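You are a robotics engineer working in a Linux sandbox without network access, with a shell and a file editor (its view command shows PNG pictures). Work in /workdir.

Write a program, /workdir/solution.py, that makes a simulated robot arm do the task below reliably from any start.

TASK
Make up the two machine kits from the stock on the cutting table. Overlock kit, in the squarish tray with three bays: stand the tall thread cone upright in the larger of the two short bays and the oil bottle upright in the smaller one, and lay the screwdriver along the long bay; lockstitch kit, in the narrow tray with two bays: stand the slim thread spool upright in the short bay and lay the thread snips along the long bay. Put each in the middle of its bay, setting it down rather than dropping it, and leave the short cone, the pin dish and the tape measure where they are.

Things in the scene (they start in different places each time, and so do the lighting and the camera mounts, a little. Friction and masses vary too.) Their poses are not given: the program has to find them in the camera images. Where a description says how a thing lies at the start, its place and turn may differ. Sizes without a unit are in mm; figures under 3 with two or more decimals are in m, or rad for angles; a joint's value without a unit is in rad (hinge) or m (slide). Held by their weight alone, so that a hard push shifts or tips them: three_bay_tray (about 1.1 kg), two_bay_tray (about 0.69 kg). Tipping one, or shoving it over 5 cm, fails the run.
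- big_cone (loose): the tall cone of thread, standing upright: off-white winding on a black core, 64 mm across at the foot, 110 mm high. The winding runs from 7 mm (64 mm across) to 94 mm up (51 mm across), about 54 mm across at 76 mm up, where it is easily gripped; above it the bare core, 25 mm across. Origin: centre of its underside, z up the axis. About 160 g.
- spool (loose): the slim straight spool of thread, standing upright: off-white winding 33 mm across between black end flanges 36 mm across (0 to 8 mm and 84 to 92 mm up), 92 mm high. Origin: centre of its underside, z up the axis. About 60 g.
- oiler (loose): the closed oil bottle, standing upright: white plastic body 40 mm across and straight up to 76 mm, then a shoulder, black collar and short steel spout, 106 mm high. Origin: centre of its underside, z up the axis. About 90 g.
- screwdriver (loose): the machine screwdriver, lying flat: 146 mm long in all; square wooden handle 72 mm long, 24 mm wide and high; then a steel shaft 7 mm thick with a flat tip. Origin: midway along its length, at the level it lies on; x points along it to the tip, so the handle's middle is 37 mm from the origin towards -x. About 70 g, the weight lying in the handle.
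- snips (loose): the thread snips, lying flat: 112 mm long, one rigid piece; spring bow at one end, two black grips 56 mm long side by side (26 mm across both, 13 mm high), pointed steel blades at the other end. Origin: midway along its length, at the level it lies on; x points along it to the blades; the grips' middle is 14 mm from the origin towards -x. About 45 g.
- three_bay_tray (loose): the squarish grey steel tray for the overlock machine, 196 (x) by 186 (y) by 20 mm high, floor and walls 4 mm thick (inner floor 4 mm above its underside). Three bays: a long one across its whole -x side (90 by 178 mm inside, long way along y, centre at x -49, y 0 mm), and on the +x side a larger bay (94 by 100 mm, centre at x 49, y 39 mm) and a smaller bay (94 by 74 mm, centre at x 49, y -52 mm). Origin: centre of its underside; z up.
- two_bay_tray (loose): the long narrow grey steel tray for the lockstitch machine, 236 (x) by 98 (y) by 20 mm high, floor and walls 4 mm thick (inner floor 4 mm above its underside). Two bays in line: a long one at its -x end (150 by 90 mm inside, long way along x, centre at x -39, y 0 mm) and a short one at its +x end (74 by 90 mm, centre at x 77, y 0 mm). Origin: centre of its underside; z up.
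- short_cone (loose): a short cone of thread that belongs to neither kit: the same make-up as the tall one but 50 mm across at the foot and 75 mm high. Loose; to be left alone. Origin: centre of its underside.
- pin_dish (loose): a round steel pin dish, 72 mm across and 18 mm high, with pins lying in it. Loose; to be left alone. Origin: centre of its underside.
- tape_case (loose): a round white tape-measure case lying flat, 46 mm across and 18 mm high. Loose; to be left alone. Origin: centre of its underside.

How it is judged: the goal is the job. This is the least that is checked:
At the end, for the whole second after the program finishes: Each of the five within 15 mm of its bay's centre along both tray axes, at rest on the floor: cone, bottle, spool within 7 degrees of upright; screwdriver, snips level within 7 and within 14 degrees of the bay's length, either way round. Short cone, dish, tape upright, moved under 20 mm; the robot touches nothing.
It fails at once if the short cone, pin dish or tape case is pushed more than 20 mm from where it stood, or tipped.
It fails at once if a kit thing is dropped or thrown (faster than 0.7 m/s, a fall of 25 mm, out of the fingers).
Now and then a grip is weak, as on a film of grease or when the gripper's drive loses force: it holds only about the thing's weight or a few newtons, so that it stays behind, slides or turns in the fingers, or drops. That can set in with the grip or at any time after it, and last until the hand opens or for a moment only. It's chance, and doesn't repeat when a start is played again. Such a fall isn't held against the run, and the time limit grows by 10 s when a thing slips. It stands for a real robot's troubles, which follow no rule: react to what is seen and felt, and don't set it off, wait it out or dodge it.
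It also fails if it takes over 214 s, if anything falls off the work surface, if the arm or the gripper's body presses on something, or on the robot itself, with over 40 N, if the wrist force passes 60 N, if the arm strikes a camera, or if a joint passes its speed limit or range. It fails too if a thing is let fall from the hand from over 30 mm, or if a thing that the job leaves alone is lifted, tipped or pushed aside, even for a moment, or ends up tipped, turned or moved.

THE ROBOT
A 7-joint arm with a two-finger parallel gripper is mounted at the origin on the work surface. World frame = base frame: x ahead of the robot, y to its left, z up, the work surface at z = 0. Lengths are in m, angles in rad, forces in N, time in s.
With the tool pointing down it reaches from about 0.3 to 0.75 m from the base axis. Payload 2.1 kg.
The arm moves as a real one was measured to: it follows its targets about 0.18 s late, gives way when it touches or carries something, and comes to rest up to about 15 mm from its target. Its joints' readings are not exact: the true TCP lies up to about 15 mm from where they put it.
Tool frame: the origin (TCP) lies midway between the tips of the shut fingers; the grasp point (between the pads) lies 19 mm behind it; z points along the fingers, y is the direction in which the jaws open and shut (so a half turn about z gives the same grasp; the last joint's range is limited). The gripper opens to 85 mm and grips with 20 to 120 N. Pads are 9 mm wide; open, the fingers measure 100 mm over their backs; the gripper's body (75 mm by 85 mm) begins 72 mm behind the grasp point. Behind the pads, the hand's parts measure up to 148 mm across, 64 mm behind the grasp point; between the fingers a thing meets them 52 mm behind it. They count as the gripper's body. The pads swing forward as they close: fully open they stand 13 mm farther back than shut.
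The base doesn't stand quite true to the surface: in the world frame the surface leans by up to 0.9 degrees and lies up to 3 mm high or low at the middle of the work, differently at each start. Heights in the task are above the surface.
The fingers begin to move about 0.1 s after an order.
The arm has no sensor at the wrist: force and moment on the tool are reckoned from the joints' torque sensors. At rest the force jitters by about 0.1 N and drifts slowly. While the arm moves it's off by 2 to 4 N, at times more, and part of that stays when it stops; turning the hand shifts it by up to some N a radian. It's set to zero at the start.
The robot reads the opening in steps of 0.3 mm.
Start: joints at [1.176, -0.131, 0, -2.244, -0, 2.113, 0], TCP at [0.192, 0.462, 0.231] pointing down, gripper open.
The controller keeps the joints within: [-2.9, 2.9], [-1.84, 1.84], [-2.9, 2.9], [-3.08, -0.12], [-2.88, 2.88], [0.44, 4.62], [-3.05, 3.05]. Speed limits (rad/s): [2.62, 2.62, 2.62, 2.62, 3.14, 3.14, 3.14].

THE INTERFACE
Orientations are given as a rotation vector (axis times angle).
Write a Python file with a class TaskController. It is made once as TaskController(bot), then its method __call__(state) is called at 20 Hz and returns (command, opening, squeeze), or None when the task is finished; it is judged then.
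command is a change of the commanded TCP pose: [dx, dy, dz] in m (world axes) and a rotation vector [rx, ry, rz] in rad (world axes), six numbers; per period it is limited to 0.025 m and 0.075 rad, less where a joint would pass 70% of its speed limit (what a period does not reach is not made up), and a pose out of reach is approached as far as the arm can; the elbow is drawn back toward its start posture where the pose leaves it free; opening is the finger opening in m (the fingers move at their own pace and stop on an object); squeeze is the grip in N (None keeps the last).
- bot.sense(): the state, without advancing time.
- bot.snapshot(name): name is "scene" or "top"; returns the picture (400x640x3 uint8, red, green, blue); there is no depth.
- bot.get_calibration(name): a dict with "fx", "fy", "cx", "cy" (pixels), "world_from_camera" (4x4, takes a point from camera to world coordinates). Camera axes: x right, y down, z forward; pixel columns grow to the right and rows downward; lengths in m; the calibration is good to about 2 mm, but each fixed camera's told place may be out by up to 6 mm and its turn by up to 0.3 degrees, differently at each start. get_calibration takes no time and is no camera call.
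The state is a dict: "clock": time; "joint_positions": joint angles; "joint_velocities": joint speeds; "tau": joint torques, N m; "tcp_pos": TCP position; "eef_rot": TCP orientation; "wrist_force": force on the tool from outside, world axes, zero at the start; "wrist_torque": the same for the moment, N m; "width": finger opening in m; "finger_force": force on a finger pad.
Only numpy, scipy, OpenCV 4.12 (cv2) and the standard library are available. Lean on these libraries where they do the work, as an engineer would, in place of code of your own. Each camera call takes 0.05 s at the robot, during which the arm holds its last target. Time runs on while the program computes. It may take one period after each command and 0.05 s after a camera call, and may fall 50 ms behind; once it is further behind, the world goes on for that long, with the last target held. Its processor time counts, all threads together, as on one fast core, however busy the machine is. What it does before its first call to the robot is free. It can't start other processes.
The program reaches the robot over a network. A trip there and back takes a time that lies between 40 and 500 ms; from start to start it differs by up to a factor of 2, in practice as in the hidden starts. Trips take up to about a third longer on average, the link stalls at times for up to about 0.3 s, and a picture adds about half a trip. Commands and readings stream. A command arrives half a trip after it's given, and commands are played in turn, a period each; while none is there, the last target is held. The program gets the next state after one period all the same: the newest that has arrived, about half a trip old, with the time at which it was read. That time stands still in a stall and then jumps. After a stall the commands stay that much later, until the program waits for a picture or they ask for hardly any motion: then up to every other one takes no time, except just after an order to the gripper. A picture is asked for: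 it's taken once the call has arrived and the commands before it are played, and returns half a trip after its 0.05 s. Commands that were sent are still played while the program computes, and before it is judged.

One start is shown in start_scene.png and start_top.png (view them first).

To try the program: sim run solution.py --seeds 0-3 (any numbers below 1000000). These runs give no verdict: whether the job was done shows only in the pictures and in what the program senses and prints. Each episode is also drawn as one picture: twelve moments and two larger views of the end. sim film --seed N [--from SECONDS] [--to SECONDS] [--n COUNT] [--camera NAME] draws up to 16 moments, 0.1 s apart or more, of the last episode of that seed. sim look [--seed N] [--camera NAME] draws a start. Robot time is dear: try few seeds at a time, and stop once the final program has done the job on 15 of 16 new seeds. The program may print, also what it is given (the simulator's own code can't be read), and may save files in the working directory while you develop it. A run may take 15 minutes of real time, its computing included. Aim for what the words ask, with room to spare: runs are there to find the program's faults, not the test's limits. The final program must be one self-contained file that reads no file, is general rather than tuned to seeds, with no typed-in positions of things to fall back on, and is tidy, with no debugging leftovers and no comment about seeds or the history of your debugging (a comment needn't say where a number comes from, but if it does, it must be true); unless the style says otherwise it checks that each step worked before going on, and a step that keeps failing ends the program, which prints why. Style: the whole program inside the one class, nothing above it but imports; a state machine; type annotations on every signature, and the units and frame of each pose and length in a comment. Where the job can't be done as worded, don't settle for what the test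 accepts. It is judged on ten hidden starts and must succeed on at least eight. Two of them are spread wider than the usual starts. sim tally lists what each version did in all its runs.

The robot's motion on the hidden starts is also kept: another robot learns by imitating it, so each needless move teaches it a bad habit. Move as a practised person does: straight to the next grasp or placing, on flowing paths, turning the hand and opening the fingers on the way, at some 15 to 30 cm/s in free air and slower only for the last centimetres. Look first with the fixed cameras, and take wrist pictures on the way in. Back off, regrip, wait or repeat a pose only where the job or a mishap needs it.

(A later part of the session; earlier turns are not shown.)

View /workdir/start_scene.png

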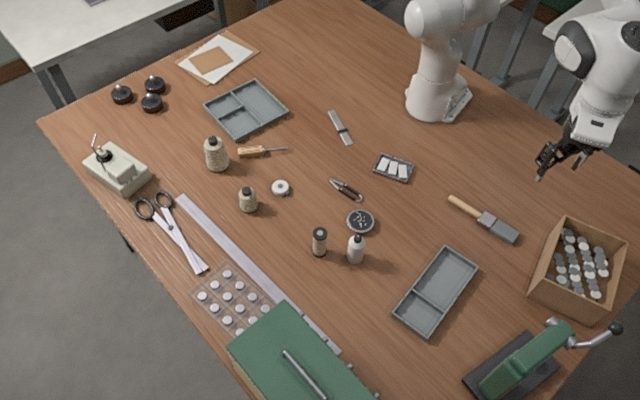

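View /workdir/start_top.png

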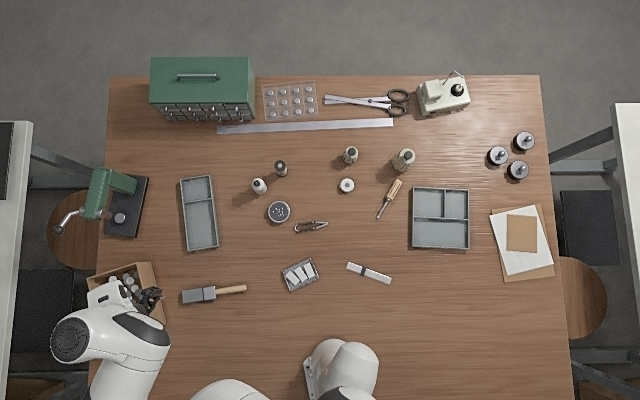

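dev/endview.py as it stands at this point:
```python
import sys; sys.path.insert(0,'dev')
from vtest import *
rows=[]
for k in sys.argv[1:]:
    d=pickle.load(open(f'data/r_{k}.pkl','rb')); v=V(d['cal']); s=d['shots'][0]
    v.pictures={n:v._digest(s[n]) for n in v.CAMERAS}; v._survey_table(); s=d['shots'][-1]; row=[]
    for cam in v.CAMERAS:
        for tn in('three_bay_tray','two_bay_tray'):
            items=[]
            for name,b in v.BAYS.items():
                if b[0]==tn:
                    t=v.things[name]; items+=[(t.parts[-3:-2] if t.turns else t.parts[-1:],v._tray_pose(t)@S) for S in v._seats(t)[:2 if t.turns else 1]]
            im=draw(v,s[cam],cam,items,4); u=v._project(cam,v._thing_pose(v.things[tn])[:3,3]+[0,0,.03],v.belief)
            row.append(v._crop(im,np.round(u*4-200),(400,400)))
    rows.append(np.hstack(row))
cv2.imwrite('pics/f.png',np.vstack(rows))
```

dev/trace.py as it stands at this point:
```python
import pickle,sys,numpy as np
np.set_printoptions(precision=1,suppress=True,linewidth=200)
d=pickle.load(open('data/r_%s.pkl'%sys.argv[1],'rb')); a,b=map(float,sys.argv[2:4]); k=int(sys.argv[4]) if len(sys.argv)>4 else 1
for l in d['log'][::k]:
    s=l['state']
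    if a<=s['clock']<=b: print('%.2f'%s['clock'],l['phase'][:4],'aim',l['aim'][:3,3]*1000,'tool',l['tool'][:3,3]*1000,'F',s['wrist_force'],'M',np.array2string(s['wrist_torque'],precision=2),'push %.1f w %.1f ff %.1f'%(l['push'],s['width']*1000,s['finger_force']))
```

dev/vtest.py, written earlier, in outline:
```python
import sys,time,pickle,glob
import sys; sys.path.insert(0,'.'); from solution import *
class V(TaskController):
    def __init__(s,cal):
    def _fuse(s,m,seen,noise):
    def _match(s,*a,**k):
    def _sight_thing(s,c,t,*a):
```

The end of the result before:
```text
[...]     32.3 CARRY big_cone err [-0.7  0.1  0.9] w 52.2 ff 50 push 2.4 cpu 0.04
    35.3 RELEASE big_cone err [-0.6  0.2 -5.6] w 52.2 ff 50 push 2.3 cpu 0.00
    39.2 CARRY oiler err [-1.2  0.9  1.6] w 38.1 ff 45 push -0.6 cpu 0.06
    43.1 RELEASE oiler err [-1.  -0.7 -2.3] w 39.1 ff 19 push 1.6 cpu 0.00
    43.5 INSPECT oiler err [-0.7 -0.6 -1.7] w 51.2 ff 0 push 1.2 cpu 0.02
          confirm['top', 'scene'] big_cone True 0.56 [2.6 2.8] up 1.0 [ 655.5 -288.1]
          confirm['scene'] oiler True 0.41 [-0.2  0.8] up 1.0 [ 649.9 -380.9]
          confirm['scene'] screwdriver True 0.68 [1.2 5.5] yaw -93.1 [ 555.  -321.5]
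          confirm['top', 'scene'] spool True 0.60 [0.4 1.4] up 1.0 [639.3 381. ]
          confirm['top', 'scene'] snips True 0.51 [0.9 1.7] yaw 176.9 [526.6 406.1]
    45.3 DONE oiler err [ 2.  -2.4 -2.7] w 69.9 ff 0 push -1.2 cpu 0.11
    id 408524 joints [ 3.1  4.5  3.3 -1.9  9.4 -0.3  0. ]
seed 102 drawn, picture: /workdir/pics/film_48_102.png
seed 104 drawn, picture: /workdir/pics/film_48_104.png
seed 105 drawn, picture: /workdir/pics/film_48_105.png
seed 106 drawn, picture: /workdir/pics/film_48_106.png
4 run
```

```bash
cd /workdir && export OPENBLAS_NUM_THREADS=1 && python3 dev/endview.py 63992 209277 408524; cat dev/t10.py | head -70; python3 dev/trace.py 63992 26.5 29 3
```

View /workdir/pics/f.png

```text
import sys; sys.path.insert(0,'dev')
from vtest import *
from scipy.optimize import least_squares
# bundle: per-episode state + common cap centre + common hand mark offset
def episodes(files):
    out=[]
    for f in files:
        d=pickle.load(open(f,'rb')); v=V(d['cal']); obs=[]
        for i,s in enumerate(d['shots']):
            for n in v.CAMERAS:
                if n in s: v.pictures[n]=v._digest(s[n])
            if i==0: v._survey_table(); n0=len(v.meas)
            for c in v.CAMERAS:
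                if c not in s: continue
                st=s[c+'_s']; q=st['joint_positions']
                def sight(camera,parts,pose_of,mark,cue,noise,ground=v.WOOD):
                    n=len(v.meas); r=V._sight(v,camera,parts,pose_of,mark,cue,noise,ground)
                    if len(v.meas)>n and v.meas[-1][4]>.45: obs.append((camera,len(parts)==1,q,v.meas[-1][1],i))
                    return r
                v._sight=sight; v._sight_arm(c,st); del v._sight
        out.append((v,v.meas[:n0],obs))
    return out
def pred(v,b,g,c,iscap,q):
    F=v._frames(q+b[v.JOINT_SLOT])
    p=v._apply(F[6],v._turn(z=-q[6])@(v.CAP_CENTRE+g[:3])) if iscap else v._apply(F[7],v.HAND_MARK+np.r_[0,0,g[3]])
    return v._project(c,p,b)
if __name__=="__main__":
    E=episodes(sorted(glob.glob(sys.argv[1])))
    def res(x):
        g=x[:4]/1000;r=[x[:4]/[10,10,10,.01]]
        for k,(v,m,obs) in enumerate(E):
            b=x[4+42*k:46+42*k]/1000
            r+=[b[:22]/v.PRIOR]+[(a[1]-a[0](b))/.3 for a in m]+[(u-pred(v,b,g,c,ic,q))/.4 for c,ic,q,u,i in obs]
        return np.concatenate(r)
    x0=np.r_[np.zeros(4),np.concatenate([e[0].belief*1000 for e in E])]
    r=least_squares(res,x0,loss='soft_l1',max_nfev=6); print('cap/hand offset',r.x[:4])
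    for k,(v,m,obs) in enumerate(E):
        b=r.x[4+42*k:46+42*k]/1000; print(b[:22]*1000)
        for key in(('top',True),('scene',True),('scene',False)):
            print('   ',key,np.array([u-pred(v,b,r.x[:4]/1000,c,ic,q) for c,ic,q,u,i in obs if (c,ic)==key]).T)
26.59 CARR aim [ 520.4 -420.3   77. ] tool [ 544.1 -361.5  140.4] F [-0.2 -0.2  0.6] M [-0.01  0.06  0.  ] push 1.6 w 34.3 ff 44.6
26.75 CARR aim [ 520.4 -420.3   64.8] tool [ 529.8 -396.8  127.3] F [-0.6 -2.8  0.2] M [-0.06  0.04  0.12] push 1.5 w 34.3 ff 44.6
26.89 CARR aim [ 520.4 -420.3   56.9] tool [ 519.  -417.6  109.6] F [-1.7 -1.7  0.2] M [-0.13  0.12 -0.02] push 1.8 w 34.3 ff 44.6
27.04 CARR aim [ 520.4 -420.3   51.9] tool [ 515.7 -423.9   88.1] F [-1.3 -1.7 -0.4] M [-0.05  0.07  0.02] push 0.4 w 34.3 ff 44.6
27.20 CARR aim [ 520.4 -420.3   48.5] tool [ 517.8 -421.5   68.5] F [-0.4 -1.  -0.1] M [-0.02  0.08  0.06] push 0.5 w 34.3 ff 44.6
27.34 CARR aim [ 520.4 -420.3   45.5] tool [ 518.9 -420.2   57.6] F [-1.2 -1.4  0.4] M [-0.06  0.13  0.03] push 0.6 w 34.3 ff 44.6
27.48 CARR aim [ 520.4 -420.3   42.5] tool [ 520.7 -419.    51.9] F [-1.3 -1.4  0.2] M [-0.02  0.08  0.02] push 0.1 w 34.3 ff 44.6
27.64 CARR aim [ 520.4 -420.3   42.5] tool [ 522.6 -417.7   48.5] F [-1.1 -1.4 -0.5] M [0.03 0.02 0.05] push -0.9 w 34.3 ff 44.6
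27.79 CARR aim [ 520.4 -420.3   42.5] tool [ 522.8 -417.9   46. ] F [-0.8 -1.3 -0. ] M [0.   0.05 0.05] push -0.2 w 34.3 ff 44.6
27.94 CARR aim [ 520.4 -420.3   41.7] tool [ 522.8 -418.8   44.3] F [-1.5 -0.9  3.7] M [0.29 0.21 0.05] push 4.6 w 34.3 ff 44.6
28.57 REAC aim [ 522.2 -419.4   48.1] tool [ 522.9 -419.    43.3] F [-0.7 -1.1  1.2] M [-0.06  0.14  0.04] push 1.2 w 60.2 ff 0.0
28.72 REAC aim [ 522.2 -419.4   67.9] tool [ 522.4 -419.4   42.5] F [-0.8 -1.1  1.4] M [-0.08  0.14  0.03] push 1.2 w 63.0 ff 0.0
28.88 REAC aim [ 522.2 -419.4   98.4] tool [ 522.5 -419.3   42.5] F [-0.8 -1.2  1.4] M [-0.08  0.13  0.03] push 1.3 w 63.0 ff 0.0
```

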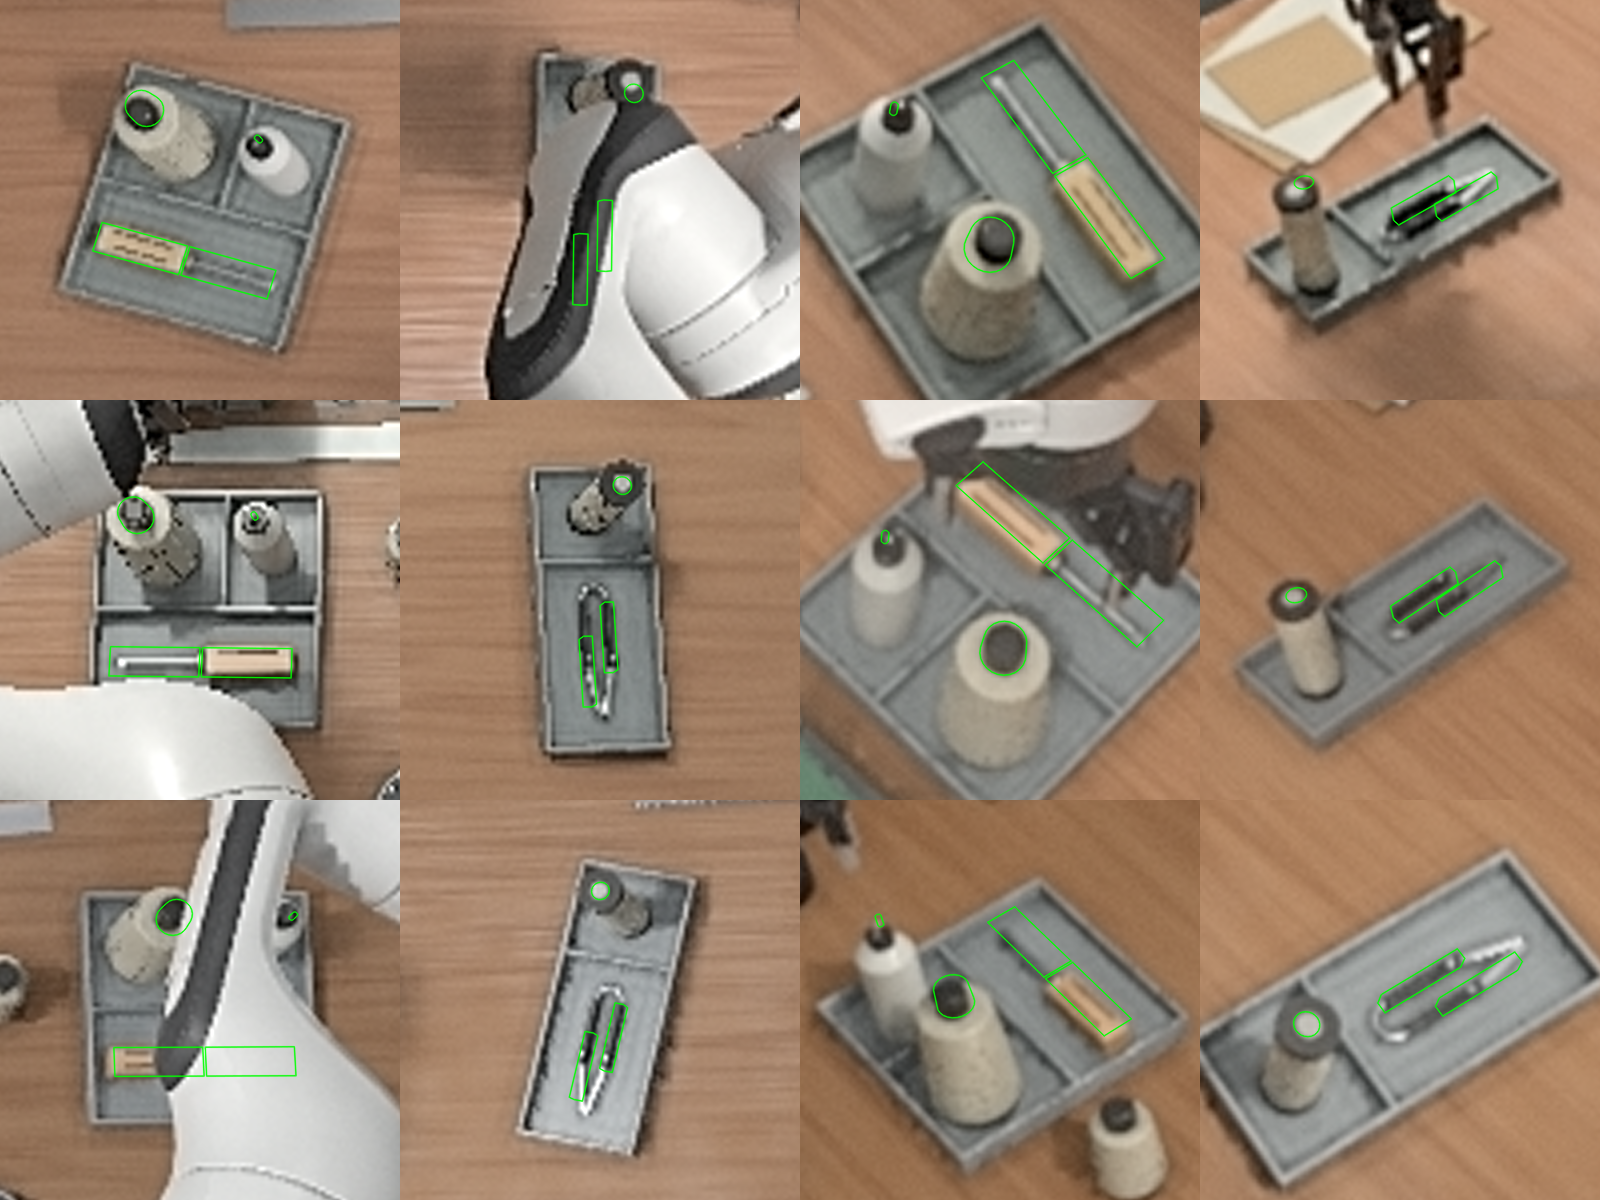

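```bash
cd /workdir && export OPENBLAS_NUM_THREADS=1 && cat > dev/t26.py <<'E'
import sys; sys.path.insert(0,'dev')
from vtest import *
# collect pixel observations: things at the start, hand, and upright things after release
out=[]
for f in sorted(glob.glob('data/r_*.pkl')):
    if f[7:-4] in('122981','950039','962983'): continue
    d=pickle.load(open(f,'rb')); v=V(d['cal']); E=dict(id=f[7:-4],cal=d['cal'],things=[],arm=[],placed=[],jobs={})
    L=d['log']
    for i,l in enumerate(L[1:],1):
        if l['phase']!=L[i-1]['phase'] and l['phase'] in('CARRY','RELEASE'): E['jobs'].setdefault(l['thing'],{})[l['phase']]=(l['state']['clock'],)
    shots=[s for s in d['shots']]
    for n,j in E['jobs'].items():   # joints while the pictures at grip and release were taken
        for ph in('CARRY','RELEASE'):
            ss=min((s for s in shots if 'scene' in s),key=lambda s:abs(s['scene_s']['clock']-j[ph][0]))['scene_s']; j[ph]=(j[ph][0],ss['joint_positions'],ss['tau'])
    for i,s in enumerate(shots):
        for n in v.CAMERAS:
            if n in s: v.pictures[n]=v._digest(s[n])
        if i==0:
            v._survey_table(); v.backdrops={c:v._backdrop(c) for c in v.CAMERAS}
            E['things']=[(n,c,m[1],v.things[n].rest.copy()) for n,c,x,r,m in v.sc if m and r]; E['b0']=v.belief.copy()
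        for c in v.CAMERAS:
            if c not in s: continue
            st=v.state=s[c+'_s']; q=st['joint_positions']
            def sight(camera,parts,pose_of,mark,cue,noise,ground=v.WOOD):
                n=len(v.meas); r=V._sight(v,camera,parts,pose_of,mark,cue,noise,ground)
                if len(v.meas)>n: E['arm'].append((camera,len(parts)==1,q,v.meas[-1][1],v.meas[-1][4],st['tau'],st['clock'],r))
                return r
            v._sight=sight; v._sight_arm(c,st); del v._sight
            for n in('big_cone','oiler','spool'):
                t=v.things[n]; P=v._tray_pose(t)@v._seats(t)[0]; m=v._apply(P,v._mark(t))
                if st['clock']>E['jobs'][n]['RELEASE'][0]+1.5 and v._in_view(c,m):
                    sc,sh=v._match(c,t.parts,P,'all',6,v.GREY); sc,sh=v._match(c,t.parts,P,'all',2,v.GREY,sh)
                    if sc>.45: E['placed'].append((n,c,v._project(c,m,v.belief)+sh))
    E['b']=v.belief.copy(); out.append(E); print(E['id'],len(E['arm']),len(E['placed']),v.belief[12:22]*1000)
pickle.dump(out,open('data/obs.pk','wb'))
E
python3 dev/t26.py
cat > dev/t27.py <<'E'
import sys; sys.path.insert(0,'dev')
from vtest import *
from scipy.optimize import least_squares
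Es=pickle.load(open('data/obs.pk','rb')); A=[]
for E in Es:
    v=V(E['cal']); b=v.belief=E['b']
    for n in('big_cone','oiler','spool'):
        t=v.things[n]; ob=[o for o in E['placed'] if o[0]==n]
        if not any(o[1]=='top' for o in ob): continue
        T=v._frames(E['jobs'][n]['RELEASE'][1]+b[15:22])[7]; G=v._frames(E['jobs'][n]['CARRY'][1]+b[15:22])[7]
        xy=least_squares(lambda x:np.concatenate([v._project(c,v._apply(v._on_table(x,.004,np.eye(3),b),v._mark(t)),b)-u for _,c,u in ob]),T[:2,3]).x
        e=np.r_[xy-T[:2,3],0]; g=np.r_[b[t.slot:t.slot+2]-G[:2,3],0]
        a=np.arctan2(T[1,3],T[0,3]); pol=v._turn(z=-a)@e; 
        print(E['id'],n[:5],T[:2,3],'world',e[:2]*1e3,'polar',pol[:2]*1e3,'tool',(T[:3,:3].T@e)[:2]*1e3,'at grip',(G[:3,:3].T@g)[:2]*1e3,'yaw %.0f'%np.degrees(np.arctan2(T[1,0],T[0,0])-a))
        A.append(np.r_[e[:2],pol[:2],(T[:3,:3].T@e)[:2]])
print(np.mean(A,0)*1e3,np.std(A,0)*1e3)
E
python3 dev/t27.py
```

```text
19727 29 20 [-1.21  7.25 -1.62  4.24  4.58  2.29 -4.31  5.15  0.95  0.2 ]
209277 32 14 [ 1.37 -0.13  4.54  0.51  3.49  8.   -5.91 10.2  -0.16 -0.11]
328042 27 17 [-1.06 -3.21 -0.42  2.72  3.34  3.08 -3.92  6.67 -1.26 -0.01]
364808 27 27 [-1.16  7.42  1.68  6.26  2.53  0.97 -2.83  6.96 -0.41  0.04]
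408524 37 22 [ 0.15  5.64  4.74  2.78  4.49  3.34 -1.75  9.41 -0.2   0.01]
525314 28 22 [-1.55 14.14 -7.27  2.75  4.84  4.72 -3.47  8.95  1.61 -0.05]
525605 30 12 [-0.41  5.93 11.58  2.1   2.65  4.82 -3.23  6.25  1.12  0.03]
577653 34 24 [-1.7  -0.59 -0.42  2.1   3.89  1.33 -2.58  2.8   0.99  0.07]
59871 29 13 [-0.77  5.46 -3.81  2.05  4.27  7.96 -3.6   9.27 -1.42  0.05]
610055 29 20 [ 0.95  3.41  7.19  0.84  3.11  4.44 -3.31  9.26 -2.63 -0.06]
63992 29 21 [-1.46 -0.93  4.15 -1.18  5.37  6.97 -3.46 -2.78  0.51  0.07]
741501 29 17 [-1.98  4.05  6.01  4.43  2.4   2.   -4.52  7.19 -2.98 -0.02]
773286 30 21 [-3.62  6.86 -3.24  2.1   5.38  6.69 -3.74 10.16  0.97 -0.01]
19727 big_c [ 0.45 -0.26] world [-0.09  2.96] polar [-1.56  2.51] tool [ 1.36 -2.63] at grip [-0.92 -0.36] yaw 59
19727 oiler [ 0.47 -0.35] world [-0.89  2.69] polar [-2.33  1.62] tool [ 1.24 -2.55] at grip [-0.1  -1.42] yaw 81
19727 spool [0.54 0.43] world [-1.85 -1.2 ] polar [-2.19  0.22] tool [-2.2  -0.11] at grip [-1.   -0.57] yaw -3
209277 spool [ 0.67 -0.32] world [-0.5  -4.63] polar [ 1.56 -4.39] tool [0.63 4.62] at grip [-0.73  1.64] yaw 12
328042 big_c [ 0.45 -0.26] world [ 0.7  -0.67] polar [ 0.94 -0.23] tool [-0.85  0.47] at grip [ 1.13 -0.01] yaw 138
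328042 oiler [ 0.48 -0.35] world [2.22 0.5 ] polar [1.5  1.71] tool [-0.19  2.27] at grip [0.   0.49] yaw 144
328042 spool [0.66 0.39] world [0.5  2.32] polar [1.61 1.74] tool [-0.33  2.35] at grip [-1.   -1.99] yaw 145
364808 big_c [ 0.41 -0.3 ] world [-0.72  2.17] polar [-1.87  1.32] tool [-0.02 -2.28] at grip [-0.1  -2.09] yaw 54
364808 oiler [ 0.41 -0.39] world [1.77 2.31] polar [-0.32  2.89] tool [ 2.73 -0.99] at grip [ 1.29 -1.61] yaw 76
364808 spool [0.65 0.34] world [-0.18 -0.56] polar [-0.42 -0.41] tool [-0.04  0.59] at grip [0.56 1.93] yaw -41
408524 big_c [ 0.65 -0.29] world [1.54 2.04] polar [0.58 2.49] tool [ 0.22 -2.55] at grip [-0.47 -0.21] yaw -8
408524 spool [0.64 0.38] world [-2.1   2.48] polar [-0.55  3.21] tool [-2.   -2.57] at grip [-1.47 -0.78] yaw -28
525314 big_c [ 0.53 -0.18] world [2.33 1.55] polar [1.72 2.21] tool [ 2.8  -0.02] at grip [ 1.24 -0.52] yaw 52
525314 oiler [ 0.53 -0.27] world [-0.99  1.45] polar [-1.54  0.85] tool [-1.54 -0.85] at grip [-1.49  1.32] yaw -0
525314 spool [0.57 0.37] world [ 0.06 -7.08] polar [-3.84 -5.95] tool [0.71 7.04] at grip [0.3  1.49] yaw -39
525605 oiler [0.5  0.27] world [-2.65  0.55] polar [-2.06  1.75] tool [-0.93 -2.54] at grip [ 0.6  -0.53] yaw 30
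525605 spool [ 0.59 -0.33] world [-0.66 -2.43] polar [ 0.6  -2.45] tool [0.14 2.51] at grip [-0.37  0.07] yaw 11
577653 big_c [0.54 0.41] world [-3.15  4.03] polar [-0.08  5.11] tool [ 1.63 -4.85] at grip [ 3.7  -0.88] yaw 19
577653 oiler [0.51 0.32] world [-1.44  1.16] polar [-0.59  1.75] tool [-1.18 -1.43] at grip [-0.16 -0.1 ] yaw -21
577653 spool [ 0.6  -0.33] world [ 1.87 -3.5 ] polar [ 3.32 -2.18] tool [1.78 3.55] at grip [-0.68 -2.2 ] yaw 30
59871 big_c [ 0.61 -0.33] world [0.63 0.26] polar [0.43 0.52] tool [0.63 0.26] at grip [ 1.53 -0.25] yaw 73
59871 spool [0.67 0.42] world [-1.88 -1.12] polar [-2.18  0.05] tool [-2.06  0.27] at grip [-3.59 -0.73] yaw -9
610055 big_c [0.57 0.42] world [1.17 0.68] polar [ 1.35 -0.15] tool [ 1.27 -0.46] at grip [ 0.78 -0.87] yaw -26
610055 oiler [0.54 0.34] world [-1.04  1.52] polar [-0.08  1.84] tool [ 0.65 -1.72] at grip [1.85 0.78] yaw 23
610055 spool [ 0.7  -0.35] world [-3.03  1.15] polar [-3.23 -0.32] tool [-2.99 -0.83] at grip [-3.7  -0.03] yaw 20
63992 big_c [0.64 0.41] world [-5.05  5.18] polar [-1.5   7.08] tool [ 0.07 -7.24] at grip [ 3.28 -1.56] yaw 12
63992 oiler [0.62 0.32] world [-2.81  3.55] polar [-0.86  4.45] tool [ 0.5 -4.5] at grip [ 0.13 -1.08] yaw 17
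63992 spool [ 0.52 -0.42] world [5.37 3.69] polar [1.91 6.23] tool [ 5.2  -3.94] at grip [-1.63  3.31] yaw 36
741501 big_c [0.6  0.28] world [-3.34  0.74] polar [-2.72  2.08] tool [-1.5  -3.08] at grip [-0.16  0.12] yaw 26
741501 oiler [0.58 0.19] world [0.75 2.26] polar [1.41 1.92] tool [ 1.53 -1.82] at grip [1.06 1.39] yaw 4
773286 big_c [0.59 0.37] world [-3.52 -0.17] polar [-3.08  1.71] tool [-3.49 -0.5 ] at grip [-2.49 -0.27] yaw -21
773286 oiler [0.56 0.28] world [-1.6  -0.78] polar [-1.78  0.02] tool [-1.72  0.46] at grip [-1.8   0.07] yaw -15
773286 spool [ 0.49 -0.27] world [ 0.42 -1.4 ] polar [ 1.03 -1.03] tool [0.05 1.46] at grip [-0.95 -0.35] yaw 43
[-0.55  0.66 -0.45  1.16  0.06 -0.65] [2.09 2.52 1.75 2.61 1.76 2.81]
```

```bash
cd /workdir && export OPENBLAS_NUM_THREADS=1 && cat > dev/t28.py <<'E'
import sys; sys.path.insert(0,'dev')
from vtest import *
from scipy.optimize import least_squares
from scipy.sparse import lil_matrix
Es=pickle.load(open('data/obs.pk','rb')); Vs=[V(E['cal']) for E in Es]
G=3+3+2+7; N=42+6; UP=('big_cone','oiler','spool')
def arm(v,b,g,c,ic,q):
    F=v._frames(q+b[15:22]+g[8:15])
    if ic: return v._project(c,v._apply(F[6],v._turn(z=-q[6])@(v.CAP_CENTRE+g[:3])),b)
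    return v._project(c,v._apply(F[7],v.HAND_MARK+g[3:6]),b)+g[6:8]*1000
def parts(v,E,b,g):
    r={'prior':b[:22]/v.PRIOR,'things':[],'arm':[],'placed':[],'tie':[]}
    for n,c,u,rest in E['things']:
        t=v.things[n]; r['things'].append((u-v._project(c,v._apply(v._on_table(b[t.slot:t.slot+2],0,rest,b),v._mark(t)),b))/(.3 if c=='top' else .5))
    for c,ic,q,u,sc,tau,clk,ok in E['arm']: r['arm'].append((u-arm(v,b,g,c,ic,q))/(.7 if ic and c=='scene' else .4))
    for k,n in enumerate(UP):
        t=v.things[n]; xy=b[42+2*k:44+2*k]; ob=[o for o in E['placed'] if o[0]==n]
        for _,c,u in ob: r['placed'].append((u-v._project(c,v._apply(v._on_table(xy,.004,np.eye(3),b),v._mark(t)),b))/(.3 if c=='top' else .7)/np.sqrt(len(ob)/2))
        T=v._frames(E['jobs'][n]['RELEASE'][1]+b[15:22]+g[8:15])[7]; H=v._frames(E['jobs'][n]['CARRY'][1]+b[15:22]+g[8:15])[7]
        e=T[:3,:3].T@np.r_[xy-T[:2,3],0]; h=H[:3,:3].T@np.r_[b[t.slot:t.slot+2]-H[:2,3],0]
        r['tie'].append(np.array([e[0]-h[0],e[1]])/.0012)
    return {k:np.array(a) for k,a in r.items()}
def fit(gp):
    def res(x):
        x=x/1000; return np.concatenate([x[:G]*1000/gp]+[a.ravel() for k,(v,E) in enumerate(zip(Vs,Es)) for a in parts(v,E,x[G+N*k:G+N*k+N],x[:G]).values()])
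    x0=np.r_[np.zeros(G),np.concatenate([np.r_[E['b'],np.concatenate([v._frames(E['jobs'][n]['RELEASE'][1])[7][:2,3] for n in UP])]*1000 for v,E in zip(Vs,Es)])]
    S=lil_matrix((len(res(x0)),len(x0))); S[:,:G]=1; i=G
    for k,(v,E) in enumerate(zip(Vs,Es)):
        n=sum(a.size for a in parts(v,E,x0[G+N*k:G+N*k+N]/1000,np.zeros(G)).values()); S[i:i+n,G+N*k:G+N*k+N]=1; i+=n
    from scipy.optimize._numdiff import approx_derivative
    r=least_squares(res,x0,jac=lambda x:approx_derivative(res,x,'2-point',abs_step=1e-3,sparsity=S).toarray(),loss='soft_l1',max_nfev=12); return r
if __name__=="__main__":
    r=fit(np.array([5]*3+[5]*3+[2]*2+[7]*7)); x=r.x; print('cost',r.cost,'cap',x[:3],'mark',x[3:6],'px',x[6:8],'joints',x[8:15])
    B=x[G:].reshape(-1,N); print('std',B[:,:22].std(0)); R={}
    for k,(v,E) in enumerate(zip(Vs,Es)):
        b=B[k]/1000; p=parts(v,E,b,x[:G]/1000); print(E['id'],B[k,15:22],'tie',p['tie'].ravel()*1.2)
        for a in E['arm']: R.setdefault(a[:2],[]).append(a[3]-arm(v,b,x[:G]/1000,*a[:3]))
        if E['id'] in('63992','525314'):
            for a in E['arm']:
                if not a[1]: T=v._frames(a[2])[7]; print('    %.1f'%a[6],T[:3,3],'yaw %.0f'%np.degrees(np.arctan2(T[1,0],T[0,0])),'%.2f'%a[4],a[7],a[3]-arm(v,b,x[:G]/1000,*a[:3]))
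    for k,a in R.items(): print(k,np.mean(a,0),np.std(a,0),np.median(np.abs(a),0)*1.48)
    pickle.dump(x,open('data/fit.pk','wb'))
E
time python3 dev/t28.py
```

```text
cost 281.8424382883204 cap [-0.94 -2.78 -1.8 ] mark [0.24 0.24 0.78] px [ 0.28 -0.67] joints [-0.08  5.04  4.26 -1.16 20.15 -2.41  0.11]
std [2.34 1.6  0.93 2.49 2.59 2.67 1.95 1.51 1.32 1.52 2.37 2.61 1.55 5.54 5.37 1.41 1.05 1.88 1.19 1.42 1.24 0.1 ]
19727 [ 2.17  1.15 -0.89 -1.77 -0.01  0.19  0.12] tie [ 0.62 -0.99  0.43 -0.84 -0.08  0.61]
209277 [-2.33  0.73  4.58 -3.38  0.59  0.42 -0.04] tie [-0.   -0.05  0.2  -1.13  0.56  3.12]
328042 [ 0.62  0.53 -0.1  -1.03  0.52 -0.04 -0.04] tie [-0.4  -0.23  0.08  0.43  0.12  0.54]
364808 [ 3.2   0.21 -1.28 -0.22  1.17 -1.09  0.04] tie [-0.12 -0.81  0.4  -0.56 -0.14  1.09]
408524 [-0.21  0.66  0.92  0.75  2.7   0.84  0.03] tie [ 0.04 -0.2   0.01 -0.1   0.19 -0.9 ]
525314 [ 0.74  2.28  1.68 -0.46  2.1   0.71 -0.04] tie [ 0.77  0.03  0.09 -0.13  0.58  6.2 ]
    0.6 [0.19 0.46 0.23] yaw 67 0.59 True [0.12 0.34]
    5.6 [0.54 0.03 0.15] yaw 45 0.64 True [0.52 0.2 ]
    7.5 [0.54 0.02 0.06] yaw 45 0.72 True [-0.   -0.16]
    10.5 [ 0.53 -0.18  0.06] yaw 33 0.39 True [-0.02  0.64]
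    13.7 [ 0.69 -0.19  0.05] yaw -1 0.71 True [-0.24 -0.1 ]
    16.9 [ 0.53 -0.27  0.05] yaw -27 0.81 True [-0.55 -0.87]
    20.4 [ 0.68 -0.    0.05] yaw -15 0.68 True [ 0.22 -0.12]
    27.4 [0.54 0.24 0.  ] yaw -74 0.62 True [-0.21  0.08]
    30.6 [0.44 0.38 0.  ] yaw -5 0.44 True [ 0.4  -0.19]
    33.8 [0.58 0.12 0.01] yaw 18 0.70 True [0.41 0.12]
    37.9 [ 0.43 -0.26  0.01] yaw -87 0.50 True [-0.23 -0.14]
    39.8 [ 0.43 -0.26  0.11] yaw -86 0.76 True [-0.01  0.08]
525605 [-1.1   0.34  2.27  0.17 -0.59  0.86  0.02] tie [ 0.01 -0.   -0.31 -0.96 -0.03  2.3 ]
577653 [ 0.57  2.05 -1.37  1.21 -0.12  0.75 -0.16] tie [-0.66 -1.66  0.1  -0.39  1.24  3.26]
59871 [ 0.17  0.05  3.67 -1.37  2.22 -0.94  0.01] tie [-0.38  0.11  0.04  3.49  0.72 -0.12]
610055 [-1.07 -0.12  0.74 -1.27  3.21 -2.48 -0.04] tie [ 1.06  0.13 -0.33 -0.38  0.43 -0.15]
63992 [ 1.05  2.11  0.52  0.39  3.13 -0.77  0.26] tie [-0.73 -1.42  0.5  -0.43  1.89  0.07]
    0.8 [0.19 0.46 0.23] yaw 67 0.58 True [0.04 0.25]
    6.1 [ 0.57 -0.01  0.15] yaw 59 0.68 True [0.48 0.14]
    8.4 [ 0.58 -0.01  0.06] yaw 60 0.72 True [0.04 0.19]
    12.6 [0.65 0.41 0.07] yaw 45 0.39 True [-2.78  0.13]
    16.5 [0.6  0.12 0.05] yaw 45 0.75 True [ 0.43 -0.  ]
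    19.8 [0.62 0.32 0.05] yaw 44 0.38 True [-2.35 -0.61]
    23.8 [0.71 0.07 0.05] yaw -1 0.67 True [ 0.3  -0.32]
    28.5 [ 0.52 -0.42  0.05] yaw -3 0.51 True [-0.71 -0.69]
    32.4 [ 0.44 -0.07  0.01] yaw 79 0.78 True [-0.02  0.08]
    36.6 [0.55 0.42 0.02] yaw 74 0.37 False [-2.17  0.79]
    40.6 [0.48 0.23 0.01] yaw -36 0.61 True [ 0.3  -0.02]
    45.6 [ 0.42 -0.42  0.01] yaw -3 0.41 True [-0.04 -0.14]
    47.6 [ 0.42 -0.42  0.1 ] yaw -3 0.67 True [-0.09  0.  ]
741501 [ 1.75 -0.34 -0.17 -1.8   4.13 -2.8   0.06] tie [-0.05 -0.74  0.27 -0.33  0.48 -0.18]
773286 [ 0.03  3.2   3.62 -0.38  2.31  1.14 -0.06] tie [-0.18  0.09  0.74  0.03  0.21  1.03]
('scene', False) [-0.04 -0.01] [0.49 0.27] [0.32 0.2 ]
('top', True) [-0.03  0.  ] [0.31 0.25] [0.22 0.21]
('scene', True) [ 0.01 -0.09] [0.96 0.81] [0.25 0.3 ]

real	0m18.707s
user	0m18.535s
sys	0m0.140s
```

```bash
cd /workdir && export OPENBLAS_NUM_THREADS=1 && cat > dev/t29.py <<'E'
import sys; sys.path.insert(0,'dev')
from t28 import *
x=pickle.load(open('data/fit.pk','rb')); B=x[G:].reshape(-1,N)/1000; g=x[:G]/1000; R={}
for v,E,b in zip(Vs,Es,B):
    for a in E['arm']: R.setdefault(a[:2],[]).append((a[4],*(a[3]-arm(v,b,g,*a[:3]))))
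    if E['id'] in('525314','577653','209277'):
        t=v.things['spool']; print(E['id'],E['jobs']['spool']['RELEASE'][0],[(c,u-v._project(c,v._apply(v._on_table(b[46:48],.004,np.eye(3),b),v._mark(t)),b)) for n,c,u in E['placed'] if n=='spool'])
for k,a in R.items():
    a=np.array(a); print(k)
    for lo,hi in((.35,.4),(.4,.45),(.45,.5),(.5,.55),(.55,.6),(.6,.7),(.7,1)):
        m=(a[:,0]>=lo)&(a[:,0]<hi)
        if m.any(): print('   ',lo,m.sum(),np.sqrt((a[m,1:]**2).mean(0)),np.abs(a[m,1:]).max())
E
python3 dev/t29.py | sed 's/array//g'; python3 dev/trace.py 525314 22.4 25 2
```

```text
209277 10.7917 [('top', ([0.32, 0.05])), ('scene', ([-0.02, -0.1 ])), ('scene', ([-0.12, -0.03])), ('scene', ([-0.15, -0.01])), ('top', ([ 0.36, -0.02])), ('scene', ([-0.13, -0.03])), ('scene', ([-0.16,  0.01])), ('top', ([ 0.37, -0.11])), ('scene', ([-0.13, -0.05])), ('scene', ([-0.11, -0.04])), ('top', ([ 0.37, -0.1 ])), ('scene', ([-0.13, -0.04]))]
525314 23.6417 [('scene', ([-0.52, -0.15])), ('scene', ([-0.33, -0.26])), ('top', ([ 0.16, -0.1 ])), ('scene', ([-0.44, -0.25])), ('scene', ([-0.46, -0.18])), ('top', ([0.11, 0.01])), ('scene', ([-0.44, -0.25]))]
577653 36.6417 [('top', ([ 0.24, -0.27])), ('scene', ([-0.13,  0.03])), ('scene', ([-0.18, -0.02])), ('top', ([ 0.31, -0.19])), ('scene', ([-0.14, -0.08]))]
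('scene', False)
    0.35 10 [1.44 0.44] 2.7801772151619843
    0.4 9 [0.74 0.47] 1.6135495092836436
    0.45 20 [0.18 0.24] 0.48874673268369406
    0.5 31 [0.39 0.27] 0.7914066664541792
    0.55 32 [0.34 0.23] 0.8876496868806498
    0.6 51 [0.28 0.21] 0.8832462361866362
    0.7 14 [0.31 0.26] 0.8697513195225923
('top', True)
    0.35 2 [0.36 0.11] 0.4963349209813259
    0.4 1 [0.07 0.03] 0.06606349873504769
    0.45 5 [0.37 0.32] 0.6170663700528252
    0.5 7 [0.25 0.23] 0.4465838190951672
    0.55 11 [0.2  0.15] 0.3929300102508364
    0.6 43 [0.31 0.27] 1.189142395689771
    0.7 24 [0.35 0.24] 1.0200533467687478
('scene', True)
    0.35 2 [7.41 6.11] 10.46474996916379
    0.4 2 [0.21 0.53] 0.6512432270896511
    0.45 3 [0.35 0.12] 0.43624060411747223
    0.5 3 [0.32 0.32] 0.5013491567435437
    0.55 16 [0.25 0.22] 0.7539398646977133
    0.6 70 [0.25 0.32] 1.2620619017680212
    0.7 34 [0.28 0.26] 0.7378432803451176
22.49 CARR aim [564.4 371.9  82.7] tool [590.4 286.3 132. ] F [ 3.1 -0.7  0.9] M [-0.03  0.05  0.24] push 0.6 w 32.5 ff 51.3
22.59 CARR aim [564.  373.4  71.3] tool [583.2 310.7 124.9] F [ 4.3 -1.   0.6] M [0.05 0.2  0.28] push 0.9 w 32.5 ff 51.3
22.69 CARR aim [564.  373.4  62.7] tool [576.  334.  115.8] F [2.8 0.4 0.6] M [0.04 0.14 0.32] push 1.0 w 32.5 ff 51.3
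22.79 CARR aim [564.  373.4  56.3] tool [569.3 353.8 104.1] F [ 2.7 -0.8  1.3] M [ 0.16 -0.02 -0.07] push 1.3 w 32.5 ff 51.3
22.88 CARR aim [564.  373.4  51.5] tool [564.  366.9  91.8] F [3.9 0.3 0.7] M [0.16 0.21 0.26] push 0.6 w 32.5 ff 51.3
22.99 CARR aim [564.  373.4  47.9] tool [559.6 374.9  76.9] F [3.3 0.8 0.8] M [-0.    0.09  0.4 ] push 0.6 w 32.5 ff 51.3
23.09 CARR aim [564.  373.4  45.3] tool [559.1 376.1  65.2] F [ 2.9  0.3 -0.1] M [-0.02  0.07  0.34] push -0.0 w 32.5 ff 51.3
23.19 CARR aim [564.  373.4  43.2] tool [560.2 374.9  56.4] F [ 2.2  0.4 -1.4] M [0.06 0.28 0.36] push -1.2 w 32.5 ff 51.3
23.29 CARR aim [564.  373.4  41.2] tool [561.2 373.8  50.4] F [ 2.4  0.  -1.1] M [0.08 0.24 0.27] push -1.5 w 32.5 ff 51.3
23.39 CARR aim [564.  373.4  39.2] tool [562.3 372.9  46.7] F [ 1.7 -0.1 -0.7] M [0.05 0.14 0.18] push -1.6 w 32.5 ff 51.3
23.49 CARR aim [564.  373.4  37.2] tool [563.7 371.7  44.2] F [ 2.3 -0.1 -0.5] M [0.01 0.13 0.25] push -1.3 w 32.5 ff 51.3
23.59 CARR aim [564.  373.4  37.2] tool [564.9 370.9  42.5] F [-0.4 -1.8 10.4] M [-0.29  1.05  0.27] push 4.3 w 32.5 ff 51.2
23.69 REAC aim [564.1 373.9  39.2] tool [565.8 372.6  40.6] F [ 2.1 -0.5  1.9] M [-0.04  0.27  0.24] push 1.2 w 32.5 ff 51.5
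24.16 REAC aim [564.1 373.9  47.6] tool [565.3 372.7  38.1] F [ 3.1 -0.7  1.5] M [-0.03 -0.01  0.19] push 0.6 w 61.9 ff 0.0
24.26 REAC aim [564.1 373.9  62.6] tool [565.2 372.7  36.7] F [ 3.1 -0.7  1.2] M [-0.01  0.03  0.2 ] push 0.5 w 63.0 ff 0.0
24.36 REAC aim [564.1 373.9  82.7] tool [565.2 372.6  36.4] F [ 3.2 -0.4  1.2] M [-0.02  0.03  0.25] push 1.1 w 63.0 ff 0.0
24.46 REAC aim [564.1 373.9  98.2] tool [565.2 372.7  36.5] F [ 2.9 -0.6  0.7] M [-0.04  0.05  0.25] push 1.7 w 63.0 ff 0.0
24.56 REAC aim [563.4 371.1 107.7] tool [565.  372.9  39.3] F [ 2.8 -0.2 -1.1] M [0.09 0.25 0.25] push 0.3 w 63.0 ff 0.0
24.66 REAC aim [560.7 360.3 112.5] tool [564.3 372.6  48.2] F [ 3.3 -0.6 -2.3] M [0.21 0.52 0.31] push -1.0 w 63.0 ff 0.0
24.76 REAC aim [557.7 348.5 113.1] tool [564.9 373.   64.5] F [ 3.1 -0.2 -1.9] M [0.22 0.51 0.29] push -1.8 w 63.0 ff 0.0
24.86 REAC aim [554.8 336.7 111.9] tool [565.9 373.5  84.7] F [ 4.6  1.3 -0.7] M [0.13 0.52 0.64] push -1.5 w 58.1 ff 0.0
24.95 REAC aim [551.8 325.  109.8] tool [565.7 373.  101.3] F [ 2.7  1.  -0.2] M [0.19 0.42 0.37] push -1.5 w 50.2 ff 0.0
```

```bash
cd /workdir && export OPENBLAS_NUM_THREADS=1 && cat > dev/t30.py <<'E'
import sys; sys.path.insert(0,'dev')
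from t28 import *
for E in Es: E['all']=E['arm']; E['arm']=[a for a in E['arm'] if a[4]>.45]
r0=fit(np.array([5]*3+[5]*3+[2]*2+[15]*7)); print('free',r0.cost,r0.x[:G])
r=fit(np.array([5]*3+[.001]*3+[.001]*2+[15]*7)); x=r.x; print('fixed mark',r.cost,x[:G],'std',x[G:].reshape(-1,N)[:,15:22].std(0))
r1=fit(np.array([5]*3+[.001]*3+[.001]*2+[.001]*7)); print('no mean',r1.cost,r1.x[:G])
B=x[G:].reshape(-1,N)/1000; g=x[:G]/1000
def replay(gg,jp,soft):
    out=[]
    for v0,E,bt in zip(Vs,Es,B):
        v=V(E['cal']); v.belief[22:]=E['b0'][22:]; v.doubt[15:22,15:22]=np.eye(7)*jp**2; v.doubt[22:,22:]=np.eye(20)*.02**2; v.last=0
        for n,c,u,rest in E['things']:
            t=v.things[n]; v._fuse(lambda b:v._project(c,v._apply(v._on_table(b[t.slot:t.slot+2],0,rest,b),v._mark(t)),b),u,.3 if c=='top' else .5)
        ev=sorted([(j[ph][0]-(1 if ph=='CARRY' else 0),'job',n,ph) for n,j in E['jobs'].items() for ph in j]+[(a[6],'arm',i,'') for i,a in enumerate(E['all'])])
        for _,kind,n,ph in ev:
            if kind=='arm':
                c,ic,q,u,sc=E['all'][n][:5]
                v._fuse(lambda b:arm(v,b,gg,c,ic,q),u,(.7 if ic and c=='scene' else .4)*(np.interp(sc,(.35,.48),(6,1)) if soft else 1))
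            else:
                q=E['jobs'][n][ph][1]; t=v.things[n if ph=='CARRY' else v.BAYS[n][0]]
                def rel(b,gq): return v._frames(q+b[15:22]+gq[8:15])[7][:3,3]-v._on_table(b[t.slot:t.slot+2],0,np.eye(3),b)[:3,3]
                out.append((ph=='CARRY',*(rel(v.belief,gg)-rel(bt,g))*1000))
    a=np.array(out)
    for k in(1,0): e=a[a[:,0]==k,1:]; print('   ','grip' if k else 'release','mean',e.mean(0),'rms',np.sqrt((e**2).mean(0)),'max',np.abs(e).max(0))
for name,a in(('now',(0*g,.007,0)),('soft',(0*g,.007,1)),('mean',(g,.007,1)),('mean4',(g,.004,1)),('mean3',(g,.003,1))): print(name); replay(*a)
E
time python3 dev/t30.py
```

```text
free 220.36734408843185 [-0.27 -2.25 -1.49  0.28  0.08  0.91  0.12 -0.61 -1.08  2.84  2.24 -0.38 14.71 -0.61 -0.09]
fixed mark 213.09579789582247 [ 0.01 -2.81 -0.89  0.   -0.   -0.    0.   -0.    0.48  4.41  5.34 -3.65 22.75 -1.09  1.4 ] std [1.41 1.11 1.9  1.13 1.54 1.3  0.09]
no mean 245.73087053297203 [ 0.15 -0.4  -0.58  0.   -0.   -0.    0.   -0.    0.    0.    0.   -0.    0.   -0.    0.  ]
now
    grip mean [ 0.74 -0.46  0.72] rms [1.25 1.36 1.29] max [4.7  5.28 4.39]
    release mean [ 0.59 -0.74  0.6 ] rms [1.8  1.36 1.54] max [6.26 3.51 5.38]
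soft
    grip mean [ 0.85 -0.22  0.82] rms [1.28 1.17 1.34] max [4.7  2.61 4.38]
    release mean [ 0.74 -0.57  0.73] rms [1.52 1.24 1.55] max [4.6  3.26 5.41]
mean
    grip mean [0.25 0.18 0.08] rms [0.86 0.84 1.09] max [1.97 3.22 3.47]
    release mean [ 0.18  0.1  -0.03] rms [1.01 0.87 1.34] max [2.77 2.75 4.51]
mean4
    grip mean [0.29 0.2  0.11] rms [0.81 0.81 1.05] max [1.79 2.95 3.21]
    release mean [0.2  0.13 0.  ] rms [0.92 0.87 1.3 ] max [2.51 2.65 4.14]
mean3
    grip mean [0.32 0.2  0.12] rms [0.78 0.81 1.03] max [1.65 2.81 3.03]
    release mean [0.22 0.14 0.02] rms [0.86 0.87 1.27] max [2.37 2.6  3.88]

real	1m10.245s
user	1m9.855s
sys	0m0.308s
```

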